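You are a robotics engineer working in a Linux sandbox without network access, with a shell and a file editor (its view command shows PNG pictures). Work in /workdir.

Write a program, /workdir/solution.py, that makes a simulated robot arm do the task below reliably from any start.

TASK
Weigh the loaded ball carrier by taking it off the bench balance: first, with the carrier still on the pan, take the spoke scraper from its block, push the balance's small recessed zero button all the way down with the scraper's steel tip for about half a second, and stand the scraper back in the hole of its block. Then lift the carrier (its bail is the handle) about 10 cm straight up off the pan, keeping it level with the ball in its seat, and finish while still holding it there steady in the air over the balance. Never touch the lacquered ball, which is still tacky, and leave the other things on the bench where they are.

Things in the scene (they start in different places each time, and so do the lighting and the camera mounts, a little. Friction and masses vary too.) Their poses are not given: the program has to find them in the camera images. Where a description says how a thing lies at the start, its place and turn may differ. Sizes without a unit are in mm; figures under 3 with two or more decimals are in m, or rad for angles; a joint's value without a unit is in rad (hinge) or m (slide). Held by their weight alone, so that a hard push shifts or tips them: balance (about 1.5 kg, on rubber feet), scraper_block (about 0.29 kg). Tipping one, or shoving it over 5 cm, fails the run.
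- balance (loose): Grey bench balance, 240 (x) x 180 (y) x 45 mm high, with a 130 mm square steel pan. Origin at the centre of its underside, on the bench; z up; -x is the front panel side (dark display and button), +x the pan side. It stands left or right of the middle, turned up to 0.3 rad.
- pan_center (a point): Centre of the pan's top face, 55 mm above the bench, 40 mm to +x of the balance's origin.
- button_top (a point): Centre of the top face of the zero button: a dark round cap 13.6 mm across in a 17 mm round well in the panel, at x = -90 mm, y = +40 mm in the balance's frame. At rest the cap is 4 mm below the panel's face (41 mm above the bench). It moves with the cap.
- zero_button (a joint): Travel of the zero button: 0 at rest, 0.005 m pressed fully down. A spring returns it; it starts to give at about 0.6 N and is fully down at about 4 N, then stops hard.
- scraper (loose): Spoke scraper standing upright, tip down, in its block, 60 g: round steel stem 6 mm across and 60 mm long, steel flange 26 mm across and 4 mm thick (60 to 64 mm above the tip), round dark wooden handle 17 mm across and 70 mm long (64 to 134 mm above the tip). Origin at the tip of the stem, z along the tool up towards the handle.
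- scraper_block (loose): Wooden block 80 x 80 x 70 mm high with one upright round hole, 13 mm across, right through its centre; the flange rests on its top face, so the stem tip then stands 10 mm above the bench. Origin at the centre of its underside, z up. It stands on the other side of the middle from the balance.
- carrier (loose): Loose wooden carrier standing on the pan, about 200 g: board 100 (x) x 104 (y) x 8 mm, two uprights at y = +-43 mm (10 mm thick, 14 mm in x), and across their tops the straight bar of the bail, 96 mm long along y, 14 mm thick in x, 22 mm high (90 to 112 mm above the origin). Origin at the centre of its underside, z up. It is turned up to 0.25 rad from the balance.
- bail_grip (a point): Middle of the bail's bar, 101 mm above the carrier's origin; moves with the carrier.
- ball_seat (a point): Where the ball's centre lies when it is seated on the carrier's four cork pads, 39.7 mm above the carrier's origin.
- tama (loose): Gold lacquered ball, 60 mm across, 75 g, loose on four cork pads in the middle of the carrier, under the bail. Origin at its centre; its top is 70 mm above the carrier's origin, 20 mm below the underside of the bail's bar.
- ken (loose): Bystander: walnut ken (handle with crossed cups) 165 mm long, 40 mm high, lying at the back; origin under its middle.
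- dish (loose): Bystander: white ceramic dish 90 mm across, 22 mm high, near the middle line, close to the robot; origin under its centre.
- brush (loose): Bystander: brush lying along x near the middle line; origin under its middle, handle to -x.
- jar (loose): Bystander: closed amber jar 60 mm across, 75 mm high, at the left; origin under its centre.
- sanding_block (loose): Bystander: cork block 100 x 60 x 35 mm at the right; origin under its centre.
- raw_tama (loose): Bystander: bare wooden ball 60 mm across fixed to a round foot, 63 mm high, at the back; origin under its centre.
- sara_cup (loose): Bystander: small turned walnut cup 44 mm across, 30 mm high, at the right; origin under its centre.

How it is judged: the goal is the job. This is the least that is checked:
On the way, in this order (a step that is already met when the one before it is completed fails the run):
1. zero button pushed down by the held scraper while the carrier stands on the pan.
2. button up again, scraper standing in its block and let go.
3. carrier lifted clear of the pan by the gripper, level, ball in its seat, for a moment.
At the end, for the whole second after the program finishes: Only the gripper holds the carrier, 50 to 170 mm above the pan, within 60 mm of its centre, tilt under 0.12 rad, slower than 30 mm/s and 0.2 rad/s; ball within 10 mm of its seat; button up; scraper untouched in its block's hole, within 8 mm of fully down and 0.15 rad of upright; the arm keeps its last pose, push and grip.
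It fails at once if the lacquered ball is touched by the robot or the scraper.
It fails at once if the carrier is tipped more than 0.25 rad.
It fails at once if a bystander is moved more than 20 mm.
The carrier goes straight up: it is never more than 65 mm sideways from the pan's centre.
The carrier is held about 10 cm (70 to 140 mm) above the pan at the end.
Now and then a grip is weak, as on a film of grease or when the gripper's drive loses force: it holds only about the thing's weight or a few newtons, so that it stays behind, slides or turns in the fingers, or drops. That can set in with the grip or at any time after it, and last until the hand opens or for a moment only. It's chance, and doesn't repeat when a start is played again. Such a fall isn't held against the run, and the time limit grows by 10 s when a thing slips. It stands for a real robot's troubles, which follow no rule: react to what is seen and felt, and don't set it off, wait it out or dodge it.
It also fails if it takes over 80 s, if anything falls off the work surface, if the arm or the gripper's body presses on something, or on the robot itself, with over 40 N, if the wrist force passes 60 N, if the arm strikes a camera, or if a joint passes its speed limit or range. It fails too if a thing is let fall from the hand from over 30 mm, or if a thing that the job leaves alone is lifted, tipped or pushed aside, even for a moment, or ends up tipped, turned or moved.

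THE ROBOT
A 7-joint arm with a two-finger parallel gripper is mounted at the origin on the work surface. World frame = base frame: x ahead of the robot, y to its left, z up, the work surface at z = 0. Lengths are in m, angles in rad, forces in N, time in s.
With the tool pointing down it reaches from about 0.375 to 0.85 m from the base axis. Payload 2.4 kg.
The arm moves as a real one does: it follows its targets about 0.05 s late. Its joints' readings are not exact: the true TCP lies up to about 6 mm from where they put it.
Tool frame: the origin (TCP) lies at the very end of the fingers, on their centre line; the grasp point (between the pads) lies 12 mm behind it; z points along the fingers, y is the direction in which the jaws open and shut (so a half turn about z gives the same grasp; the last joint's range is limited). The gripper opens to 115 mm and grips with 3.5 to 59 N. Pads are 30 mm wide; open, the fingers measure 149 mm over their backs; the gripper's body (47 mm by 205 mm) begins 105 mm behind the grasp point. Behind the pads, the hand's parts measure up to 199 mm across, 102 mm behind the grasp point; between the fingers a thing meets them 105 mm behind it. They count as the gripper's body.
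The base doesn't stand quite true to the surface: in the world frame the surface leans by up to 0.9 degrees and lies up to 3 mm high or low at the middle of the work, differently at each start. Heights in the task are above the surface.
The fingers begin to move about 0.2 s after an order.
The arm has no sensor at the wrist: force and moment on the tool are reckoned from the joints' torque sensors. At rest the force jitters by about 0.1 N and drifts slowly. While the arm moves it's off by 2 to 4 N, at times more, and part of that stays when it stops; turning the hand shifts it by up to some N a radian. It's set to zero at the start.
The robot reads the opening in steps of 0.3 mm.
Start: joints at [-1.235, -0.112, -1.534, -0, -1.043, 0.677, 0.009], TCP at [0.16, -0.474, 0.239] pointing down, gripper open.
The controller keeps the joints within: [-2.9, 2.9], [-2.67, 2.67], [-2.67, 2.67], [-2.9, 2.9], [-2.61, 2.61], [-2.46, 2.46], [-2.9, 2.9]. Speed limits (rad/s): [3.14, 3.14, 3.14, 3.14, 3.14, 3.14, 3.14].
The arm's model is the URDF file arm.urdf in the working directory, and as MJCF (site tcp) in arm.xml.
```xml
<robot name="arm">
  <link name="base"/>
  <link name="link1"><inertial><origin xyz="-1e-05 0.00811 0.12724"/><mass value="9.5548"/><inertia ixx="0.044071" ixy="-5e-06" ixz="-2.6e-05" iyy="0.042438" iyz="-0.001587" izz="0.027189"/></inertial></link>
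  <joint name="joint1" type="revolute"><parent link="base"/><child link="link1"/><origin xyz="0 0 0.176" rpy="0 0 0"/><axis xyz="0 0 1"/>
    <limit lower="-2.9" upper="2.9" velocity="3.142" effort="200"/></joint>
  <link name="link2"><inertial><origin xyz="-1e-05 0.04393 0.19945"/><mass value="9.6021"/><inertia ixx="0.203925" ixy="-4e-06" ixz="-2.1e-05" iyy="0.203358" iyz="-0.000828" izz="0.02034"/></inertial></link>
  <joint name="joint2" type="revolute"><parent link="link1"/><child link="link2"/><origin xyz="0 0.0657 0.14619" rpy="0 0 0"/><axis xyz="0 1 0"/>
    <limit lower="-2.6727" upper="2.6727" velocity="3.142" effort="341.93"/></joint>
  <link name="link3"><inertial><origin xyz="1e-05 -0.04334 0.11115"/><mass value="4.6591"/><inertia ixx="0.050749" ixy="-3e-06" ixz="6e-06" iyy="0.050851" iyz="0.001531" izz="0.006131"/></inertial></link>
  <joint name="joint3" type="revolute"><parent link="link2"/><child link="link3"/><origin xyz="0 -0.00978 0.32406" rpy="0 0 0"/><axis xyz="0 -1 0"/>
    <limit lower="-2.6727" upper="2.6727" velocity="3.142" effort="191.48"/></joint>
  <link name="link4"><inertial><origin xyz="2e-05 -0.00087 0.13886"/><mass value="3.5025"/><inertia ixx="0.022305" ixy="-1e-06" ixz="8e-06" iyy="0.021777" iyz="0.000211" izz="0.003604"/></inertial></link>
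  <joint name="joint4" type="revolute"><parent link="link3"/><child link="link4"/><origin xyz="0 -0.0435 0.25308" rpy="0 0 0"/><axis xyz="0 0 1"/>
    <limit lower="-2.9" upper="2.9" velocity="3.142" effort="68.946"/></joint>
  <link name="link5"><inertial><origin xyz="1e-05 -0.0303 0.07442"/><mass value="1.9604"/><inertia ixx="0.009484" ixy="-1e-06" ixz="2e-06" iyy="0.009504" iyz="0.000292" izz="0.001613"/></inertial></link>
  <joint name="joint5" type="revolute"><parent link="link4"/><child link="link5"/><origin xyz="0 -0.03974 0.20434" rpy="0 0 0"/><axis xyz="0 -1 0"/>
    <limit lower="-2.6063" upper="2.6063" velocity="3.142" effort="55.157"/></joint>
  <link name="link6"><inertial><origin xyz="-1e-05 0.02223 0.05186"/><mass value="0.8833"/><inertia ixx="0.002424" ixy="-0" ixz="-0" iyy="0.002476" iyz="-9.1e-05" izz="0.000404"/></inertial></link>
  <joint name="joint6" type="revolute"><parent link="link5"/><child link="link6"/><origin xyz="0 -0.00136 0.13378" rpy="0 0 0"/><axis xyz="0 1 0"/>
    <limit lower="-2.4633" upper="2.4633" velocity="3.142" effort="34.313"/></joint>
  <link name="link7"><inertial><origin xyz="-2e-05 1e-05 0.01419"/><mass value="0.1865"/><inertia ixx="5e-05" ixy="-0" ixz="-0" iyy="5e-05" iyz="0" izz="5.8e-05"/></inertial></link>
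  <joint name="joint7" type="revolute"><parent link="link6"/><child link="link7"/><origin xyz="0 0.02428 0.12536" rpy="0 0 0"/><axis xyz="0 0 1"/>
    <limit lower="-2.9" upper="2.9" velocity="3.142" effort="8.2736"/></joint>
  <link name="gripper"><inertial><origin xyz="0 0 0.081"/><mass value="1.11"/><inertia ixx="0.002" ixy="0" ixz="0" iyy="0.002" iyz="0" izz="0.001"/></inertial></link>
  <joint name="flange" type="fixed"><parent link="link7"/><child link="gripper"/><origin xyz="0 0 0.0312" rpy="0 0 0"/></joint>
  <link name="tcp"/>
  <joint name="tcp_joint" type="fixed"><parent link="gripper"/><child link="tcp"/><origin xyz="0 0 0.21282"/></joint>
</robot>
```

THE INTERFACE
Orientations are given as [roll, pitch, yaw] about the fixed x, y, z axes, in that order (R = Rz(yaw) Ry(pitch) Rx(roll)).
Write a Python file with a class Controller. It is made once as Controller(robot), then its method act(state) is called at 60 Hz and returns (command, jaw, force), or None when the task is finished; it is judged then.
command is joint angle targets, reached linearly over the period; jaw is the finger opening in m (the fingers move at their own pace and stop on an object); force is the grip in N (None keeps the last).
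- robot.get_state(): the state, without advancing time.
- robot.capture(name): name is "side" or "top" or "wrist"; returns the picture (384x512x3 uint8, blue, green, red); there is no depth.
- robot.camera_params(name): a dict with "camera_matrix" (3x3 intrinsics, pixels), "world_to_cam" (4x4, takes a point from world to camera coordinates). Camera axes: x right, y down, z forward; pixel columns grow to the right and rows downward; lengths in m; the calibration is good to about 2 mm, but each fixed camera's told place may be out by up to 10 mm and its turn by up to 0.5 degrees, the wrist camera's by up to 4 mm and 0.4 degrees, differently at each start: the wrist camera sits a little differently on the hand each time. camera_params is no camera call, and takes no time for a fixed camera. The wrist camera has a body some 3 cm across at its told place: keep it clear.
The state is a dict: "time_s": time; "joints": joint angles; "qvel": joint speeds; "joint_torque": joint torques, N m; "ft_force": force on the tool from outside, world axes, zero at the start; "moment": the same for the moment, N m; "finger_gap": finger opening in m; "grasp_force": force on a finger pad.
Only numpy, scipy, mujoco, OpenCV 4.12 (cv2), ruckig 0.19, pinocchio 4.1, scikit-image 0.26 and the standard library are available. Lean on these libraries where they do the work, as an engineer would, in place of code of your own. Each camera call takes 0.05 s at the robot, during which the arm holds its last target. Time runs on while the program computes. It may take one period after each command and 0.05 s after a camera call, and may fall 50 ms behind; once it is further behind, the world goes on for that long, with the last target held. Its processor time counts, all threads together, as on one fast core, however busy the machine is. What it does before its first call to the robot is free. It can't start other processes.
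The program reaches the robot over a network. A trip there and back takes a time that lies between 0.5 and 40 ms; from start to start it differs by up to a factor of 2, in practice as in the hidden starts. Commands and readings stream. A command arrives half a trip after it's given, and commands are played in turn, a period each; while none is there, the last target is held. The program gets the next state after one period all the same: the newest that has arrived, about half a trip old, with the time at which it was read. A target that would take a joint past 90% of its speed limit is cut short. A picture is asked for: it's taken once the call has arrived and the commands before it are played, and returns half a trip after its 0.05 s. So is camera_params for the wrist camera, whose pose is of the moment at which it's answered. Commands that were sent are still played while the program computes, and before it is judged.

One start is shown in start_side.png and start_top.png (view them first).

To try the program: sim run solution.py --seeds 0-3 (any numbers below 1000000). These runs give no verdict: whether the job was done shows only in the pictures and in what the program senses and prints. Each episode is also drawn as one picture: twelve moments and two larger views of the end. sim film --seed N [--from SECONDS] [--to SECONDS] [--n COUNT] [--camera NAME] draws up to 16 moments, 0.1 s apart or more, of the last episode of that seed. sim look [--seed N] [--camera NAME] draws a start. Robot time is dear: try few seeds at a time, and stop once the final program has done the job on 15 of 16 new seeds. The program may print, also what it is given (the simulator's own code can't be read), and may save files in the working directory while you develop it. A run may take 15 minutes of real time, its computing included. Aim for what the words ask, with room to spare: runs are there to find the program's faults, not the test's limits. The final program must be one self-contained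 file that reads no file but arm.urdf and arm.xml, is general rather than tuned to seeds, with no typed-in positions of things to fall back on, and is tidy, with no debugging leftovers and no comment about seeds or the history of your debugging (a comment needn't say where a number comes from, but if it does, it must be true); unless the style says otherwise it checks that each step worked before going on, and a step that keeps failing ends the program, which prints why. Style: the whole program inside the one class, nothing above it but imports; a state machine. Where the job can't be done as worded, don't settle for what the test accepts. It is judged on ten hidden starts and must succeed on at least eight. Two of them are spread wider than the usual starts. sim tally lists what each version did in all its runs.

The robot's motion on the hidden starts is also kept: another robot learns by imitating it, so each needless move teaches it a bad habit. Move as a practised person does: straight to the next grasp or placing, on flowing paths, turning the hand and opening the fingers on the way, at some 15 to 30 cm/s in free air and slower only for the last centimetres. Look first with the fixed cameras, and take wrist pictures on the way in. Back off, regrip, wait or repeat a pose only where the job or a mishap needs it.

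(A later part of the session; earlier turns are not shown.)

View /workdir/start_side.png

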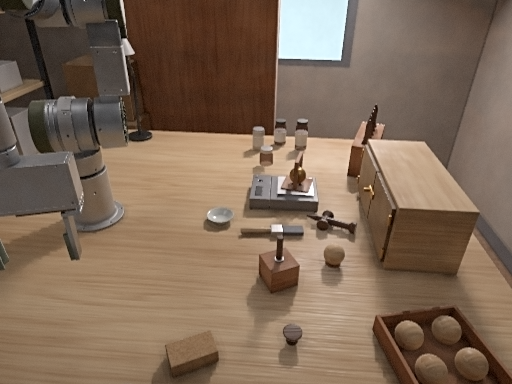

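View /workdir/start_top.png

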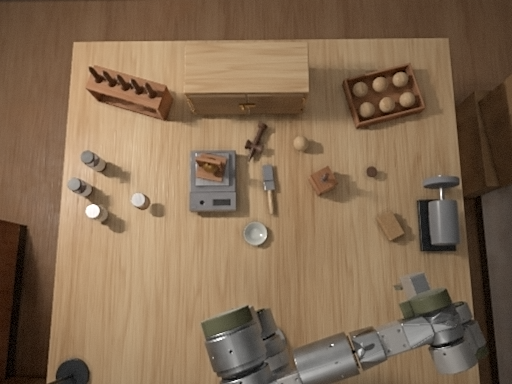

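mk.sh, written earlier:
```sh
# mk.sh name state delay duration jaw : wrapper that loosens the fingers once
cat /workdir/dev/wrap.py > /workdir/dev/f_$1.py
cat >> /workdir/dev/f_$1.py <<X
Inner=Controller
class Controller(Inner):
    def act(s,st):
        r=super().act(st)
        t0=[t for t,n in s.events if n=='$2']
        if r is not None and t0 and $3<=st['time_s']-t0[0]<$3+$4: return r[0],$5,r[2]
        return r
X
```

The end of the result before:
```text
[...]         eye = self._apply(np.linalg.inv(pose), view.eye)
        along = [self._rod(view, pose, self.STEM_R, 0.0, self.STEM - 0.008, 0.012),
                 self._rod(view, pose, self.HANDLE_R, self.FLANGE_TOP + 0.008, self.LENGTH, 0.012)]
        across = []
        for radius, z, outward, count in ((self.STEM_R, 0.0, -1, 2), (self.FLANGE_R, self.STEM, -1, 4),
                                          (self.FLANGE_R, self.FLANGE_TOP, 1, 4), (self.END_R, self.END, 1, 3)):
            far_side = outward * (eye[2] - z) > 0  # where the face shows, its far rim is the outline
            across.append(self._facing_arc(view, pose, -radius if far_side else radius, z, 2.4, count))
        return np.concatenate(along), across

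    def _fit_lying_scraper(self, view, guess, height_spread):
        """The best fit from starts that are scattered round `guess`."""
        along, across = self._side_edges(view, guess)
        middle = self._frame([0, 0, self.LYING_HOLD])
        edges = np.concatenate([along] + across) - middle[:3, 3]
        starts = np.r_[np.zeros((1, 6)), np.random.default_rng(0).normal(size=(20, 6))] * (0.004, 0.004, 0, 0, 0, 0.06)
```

```bash
cd /workdir && sed -n '/def _fit_lying_scraper/,$p' solution.py; cat dev/wrap.py; cat dev/mk.sh; sim tally | tail -30
```

```text
    def _fit_lying_scraper(self, view, guess, height_spread):
        """The best fit from starts that are scattered round `guess`."""
        along, across = self._side_edges(view, guess)
        middle = self._frame([0, 0, self.LYING_HOLD])
        edges = np.concatenate([along] + across) - middle[:3, 3]
        starts = np.r_[np.zeros((1, 6)), np.random.default_rng(0).normal(size=(20, 6))] * (0.004, 0.004, 0, 0, 0, 0.06)
        fits = [self._fit(view, self._moved(guess @ middle, start), edges,
                          (0.005, 0.005, height_spread, 0.03, 0.03, 0.07), (1, 0.5, 0), reaches=(6, 4, 2, 2))
                for start in starts]
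        pose, share = max(fits, key=lambda fit: fit[1])
        return pose @ np.linalg.inv(middle), share

    def _fit_slanted_scraper(self, view):
        """Lines the scraper up by its long edges, then tries all its turns and slides about the pads' corner."""
        along, across = self._side_edges(view, self.held)
        pose, share = self._fit(view, self.held, along, (1e-4, 0.003, 1e-4, 0.02, 1e-4, 0.02), (1, 0.5, 0))
        pivot = self._apply(pose, [0, 0, self.lying_hold])
        turns, slides = np.arange(-0.3, 0.3, 0.01), np.arange(-0.015, 0.015, 0.0005)
        rotations = Rotation.from_euler("y", turns).as_matrix() @ pose[:3, :3]
        scores = -1.5 * np.abs(turns)[:, None] - 20 * np.abs(slides)
        for edges, weight in zip(across, (1.5, 1.0, 0.3, 1.0)):
            local = edges[:, 1::3] + (slides - self.lying_hold)[:, None, None, None] * [0, 0, 1]
            scores += weight * self._edge_scores(view, np.einsum("tij,spkj->tspki", rotations, local) + pivot)
        t, s = np.unravel_index(scores.argmax(), scores.shape)
        return self._pose(pivot + (slides[s] - self.lying_hold) * rotations[t][:, 2], rotations[t]), share

    def _edge_scores(self, view, points):
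        """How well edges lie on the picture's, for a grid of placings: rows x columns x pieces x points x 3."""
        light = cv2.extractChannel(view.maps, self.LIGHT)
        slopes = cv2.merge([cv2.Sobel(light, -1, 1, 0, scale=1 / 8), cv2.Sobel(light, -1, 0, 1, scale=1 / 8)])
        pixels = self._project(view, points).astype(np.float32)
        normals = self._normals(pixels[len(pixels) // 2, pixels.shape[1] // 2]).astype(np.float32)
        slope = cv2.remap(slopes, pixels.reshape(len(pixels), -1, 2), None, cv2.INTER_LINEAR).reshape(pixels.shape)
        return np.sqrt(np.abs(np.einsum("rcpkd,pkd->rcp", slope, normals) / pixels.shape[3]).clip(0, 0.08)).sum(2)

    def _hanging_parts(self):
        """What shows of a scraper that hangs in the fingers: edges of its tip, its flange and its handle's end."""
        stem = [self._line((0, y, 0), (0, y, 0.03), 0.015) for y in (-self.STEM_R, self.STEM_R)]
        return (np.concatenate([self._ring(self.STEM_R, 0.0, start=np.pi - 1.2, sweep=2.4, count=2)] + stem),
                self._ring(self.FLANGE_R, self.STEM, start=np.pi - 0.7, sweep=1.4, count=3),
                self._ring(self.END_R, self.END, count=10))

    def _score_parts(self, view, asides, reaches):
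        """For each of those parts, how well it lies on edges at each place between the pads."""
        shifts = np.stack(np.broadcast_arrays(asides[:, None], 0, reaches), -1)
        return [self._edge_scores(view, part[:, 1::3] * [1, -1, -1] + shifts[:, :, None, None])
                for part in self._hanging_parts()]

    def _fit_gripped_scraper(self, view, reach):
        """The pose in the fingers of the scraper that still stands in its block."""
        asides = np.arange(-0.008, 0.008, 0.0003)
        _, flange, end = self._score_parts(view, asides, np.array([reach]))
        guess = self._turned(asides[(flange + end).argmax()], reach, 0.0)
        return self._fit(view, guess, np.concatenate(self._hanging_parts()[1:]),
                         (0.001, 0.0004, 0.001, 0.002, 0.004, 1e-4), (1, 0.3, 0), reaches=(2, 2))[0]

    def _fit_hanging_scraper(self, view, pressing):
        """Tries all slides and turns between the pads if the handle's end has moved. The well hides a pressing tip."""
        asides, reaches = np.arange(-0.024, 0.0241, 0.0006), np.arange(self.FLANGE_TOP - 0.001, 0.126, 0.0015)
        on_tip, on_flange, on_end = self._score_parts(view, asides, reaches)
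        edges = np.concatenate(self._hanging_parts()[pressing:])
        aside, reach = self._apply(self.held, [0, 0, self.END])[[0, 2]] + [0, self.END]
        unmoved = on_end[np.abs(asides - aside) < 0.001][:, np.abs(reaches - reach) < 0.0016]
        if unmoved.size and unmoved.max() > 0.85 * on_end.max():
            return self._fit(view, self.held, edges, (0.0005, 0.0003, 1e-4, 0.002, 0.005, 1e-4), (1, 0.3, 0),
                             reaches=(2, 2))

        tip, end = np.mgrid[:len(asides), :len(asides)]
        flange = np.round(tip + (end - tip) * self.STEM / self.END).astype(int)
        score = (not pressing) * on_tip[tip] + on_flange[flange] + on_end[end]
        score -= 50 * np.abs(asides[tip] - asides[end])[..., None] + 50 * np.abs(asides[flange] - aside)[..., None]
        i, j, k = np.unravel_index(score.argmax(), score.shape)
        guess = self._turned(asides[i], reaches[k], np.arcsin((asides[i] - asides[j]) / self.END))
        return self._fit(view, guess, edges, (0.001, 0.0004, 0.001, 0.003, 0.01, 1e-4), (1, 0.3, 0), reaches=(2, 2))

    # ------------------------------------------------------------------ pictures and shapes

    @staticmethod
    def _view(image, matrix, world_to_camera):
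        """Maps of light, warmth (wood against grey) and redness (dark woods against the bench, shadow or not)."""
        log = cv2.LUT(image, np.log(np.arange(256, dtype=np.float32) + 6))
        maps = cv2.transform(log, np.float32([[0, 0, 0], [-1, 0, 1], [0.6, -1.6, 1]]))
        grey = cv2.cvtColor(image, cv2.COLOR_BGR2GRAY)
        maps[..., 0] = grey / np.float32(grey.mean() + 1)
        return SimpleNamespace(maps=cv2.GaussianBlur(maps, (0, 0), 0.7), hidden=np.zeros(grey.shape, np.uint8),
                               projection=matrix @ world_to_camera[:3], eye=np.linalg.inv(world_to_camera)[:3, 3])

    @staticmethod
    def _project(view, points):
        points = np.asarray(points)
        image = points.reshape(-1, 3) @ view.projection[:, :3].T + view.projection[:, 3]
        return (image[:, :2] / image[:, 2:]).reshape(*points.shape[:-1], 2)

    @staticmethod
    def _normals(pixels):
        normals = np.gradient(pixels, axis=1)[..., ::-1] * [1, -1]
        return normals / (np.linalg.norm(normals, axis=2, keepdims=True) + 1e-9)

    def _paint(self, view, mask, points, margin):
        hull = cv2.convexHull(np.round(self._project(view, points)).astype(np.int32).reshape(-1, 2))
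        cv2.fillConvexPoly(mask, hull, 1)
        if margin:
            cv2.polylines(mask, [hull], True, 1, 2 * margin)

    def _bail_hull(self, carrier):
        return self._apply(carrier, self._corners((-0.009, 0.009), (-0.05, 0.05), (0, self.BAR_TOP)))

    def _scraper_hulls(self, pose):
        """Points round the stem, and round flange and handle."""
        ends = (((self.STEM_R, 0.0), (self.STEM_R, self.STEM)), ((self.FLANGE_R, self.STEM), (self.HANDLE_R, self.LENGTH)))
        return [self._apply(pose, np.concatenate([self._ring(*end, count=2) for end in part])) for part in ends]

    @staticmethod
    def _corners(xs, ys, zs):
        return np.array([(x, y, z) for x in xs for y in ys for z in zs])

    @staticmethod
    def _line(start, end, piece=0.02):
        count = max(1, round(np.linalg.norm(np.subtract(end, start)) / piece))
        return np.linspace(start, end, 8 * count + 2)[1:-1].reshape(count, 8, 3)

    @staticmethod
    def _ring(radius, z, centre=(0, 0), start=0.0, sweep=2 * np.pi, count=10):
        angles = start + sweep * (np.arange(8 * count) + 0.5) / (8 * count)
        x, y = centre[0] + radius * np.cos(angles), centre[1] + radius * np.sin(angles)
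        return np.c_[x, y, np.full_like(x, z)].reshape(count, 8, 3)

    def _rectangle(self, size, z, centre=(0, 0), piece=0.02):
        corners = [(centre[0] + i * size[0] / 2, centre[1] + j * size[1] / 2, z)
                   for i, j in ((-1, -1), (1, -1), (1, 1), (-1, 1))]
        return np.concatenate([self._line(corners[k - 1], corners[k], piece) for k in range(4)])

    def _outline(self, view, pose, size):
        """A box's top edges, or its bottom edges on the sides that face the camera."""
        eye = self._apply(np.linalg.inv(pose), view.eye)
        edges = self._rectangle(size, size[2], piece=0.013)
        for axis in (0, 1):
            side = np.sign(eye[axis]) * size[axis] / 2
            if abs(eye[axis]) > abs(side):
                edges[np.isclose(edges[:, :, axis], side).all(1), :, 2] = 0
        return edges

    def _rod(self, view, pose, radius, bottom, top, piece=0.02):
        """The two sides of a cylinder along z, as the camera sees them."""
        eye = self._apply(np.linalg.inv(pose), view.eye)
        across = radius * np.array([-eye[1], eye[0]]) / np.hypot(eye[0], eye[1])
        return np.concatenate([self._line((*side, bottom), (*side, top), piece) for side in (across, -across)])

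    def _facing_arc(self, view, pose, radius, z, sweep, count):
        eye = self._apply(np.linalg.inv(pose), view.eye)
        return self._ring(radius, z, start=np.arctan2(eye[1], eye[0]) - sweep / 2, sweep=sweep, count=count)

    # ------------------------------------------------------------------ poses

    @staticmethod
    def _pose(position, rotation):
        pose = np.eye(4)
        pose[:3, :3], pose[:3, 3] = rotation, position
        return pose

    def _frame(self, position, yaw=0.0):
        return self._pose(position, Rotation.from_euler("z", yaw).as_matrix())

    def _moved(self, pose, twist):
        return self._pose(pose[:3, 3] + twist[:3], Rotation.from_rotvec(twist[3:]).as_matrix() @ pose[:3, :3])

    @staticmethod
    def _twist(start, end):
        return np.r_[end[:3, 3] - start[:3, 3], Rotation.from_matrix(end[:3, :3] @ start[:3, :3].T).as_rotvec()]

    def _length(self, twist):
        return np.hypot(np.linalg.norm(twist[:3]), self.TURN_RADIUS * np.linalg.norm(twist[3:]))

    @staticmethod
    def _apply(pose, points):
        return np.asarray(points) @ pose[:3, :3].T + pose[:3, 3]

    @staticmethod
    def _yaw(pose):
        return np.arctan2(pose[1, 0], pose[0, 0])
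import numpy as np, pickle, os, time
ns={}; exec(open('/workdir/solution.py').read(),ns); Base=ns['Controller']
np.set_printoptions(precision=3,suppress=True,linewidth=150)
class Controller(Base):
    def __init__(s,robot):
        s.log=[]; s.views=[]; s.events=[]; s.cur=None
        super().__init__(robot)
    def _enter(s,st):
        s.events.append((s.sensed['time_s'],getattr(st,'__name__',None))); return super()._enter(st)
    def _view(s,image,K,W):
        v=super()._view(image,K,W); v.rec=dict(im=image,K=K,W=W,t=s.sensed['time_s'],fits=[],state=s.events[-1][1] if s.events else 'survey',gap=s.sensed['finger_gap'],
           known={k:None if getattr(s,k) is None else getattr(s,k).copy() for k in('block','balance','carrier','held','scraper','tool_to_camera')}); s.views.append(v); return v
    def _fit(s,view,pose,edges,*a,**k):
        T,sh=super()._fit(view,pose,edges,*a,**k)
        import sys; s.views[-1].rec['fits'].append((sys._getframe(1).f_code.co_name,T,sh,s._project(view,s._apply(T,edges)))); return T,sh
    def act(s,st):
        try: r=super().act(st)
        except Exception:
            import traceback; print(traceback.format_exc()); r=None
        if r is None:
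            for v in s.views: v.rec['tool']=getattr(v,'tool',None)
            name='/workdir/data/r_%03d_%03d_%d.pkl'%(s.views[0].rec['W'][0,3]*1e4%1000,s.views[0].rec['W'][1,3]*1e4%1000,time.time()%100000)
            pickle.dump(dict(log=s.log,views=[v.rec for v in s.views],events=s.events),open(name,'wb')); print(name,' '.join('%s@%.1f'%(e[1],e[0]) for e in s.events)); return None
        s.log.append((st,r[0],s.target.copy(),r[1])); return r
# mk.sh name state delay duration jaw : wrapper that loosens the fingers once
cat /workdir/dev/wrap.py > /workdir/dev/f_$1.py
cat >> /workdir/dev/f_$1.py <<X
Inner=Controller
class Controller(Inner):
    def act(s,st):
        r=super().act(st)
        t0=[t for t,n in s.events if n=='$2']
        if r is not None and t0 and $3<=st['time_s']-t0[0]<$3+$4: return r[0],$5,r[2]
        return r
X
version 1, dev/probe0.py: 2 runs, on seeds 0-1; peak wrist force 1 N, highest fall 0 mm, largest shift of a thing to be left alone 0 mm
version 2, dev/probe1.py: 4 runs, on seeds 2-5; peak wrist force 8 N, highest fall 0 mm, largest shift of a thing to be left alone 0 mm
version 3, dev/wrap.py: 5 runs, on seeds 2-4; peak wrist force 42 N, highest fall 0 mm, largest shift of a thing to be left alone 0 mm
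version 4, dev/wrap.py: 4 runs, on seeds 5-8; peak wrist force 15 N, highest fall 1 mm, largest shift of a thing to be left alone 0 mm
version 5, dev/f_drop.py: 6 runs, on seeds 9-11; peak wrist force 19 N, highest fall 112 mm, largest shift of a thing to be left alone 15 mm
version 6, dev/f_drop.py: 3 runs, on seeds 12-13; peak wrist force 61 N, highest fall 109 mm, largest shift of a thing to be left alone 17 mm
version 7, dev/f_drop2.py: 3 runs, on seeds 14-15; peak wrist force 15 N, highest fall 97 mm, largest shift of a thing to be left alone 1 mm
version 8, dev/f_stay.py: 1 runs, on seeds 16; peak wrist force 11 N, highest fall 0 mm, largest shift of a thing to be left alone 0 mm
version 9, dev/f_bail.py: 1 runs, on seeds 17; peak wrist force 12 N, highest fall 22 mm, largest shift of a thing to be left alone 0 mm
version 10, dev/f_drop.py: 2 runs, on seeds 18-19; peak wrist force 16 N, highest fall 92 mm, largest shift of a thing to be left alone 14 mm
The program as it stands hasn't run.
```

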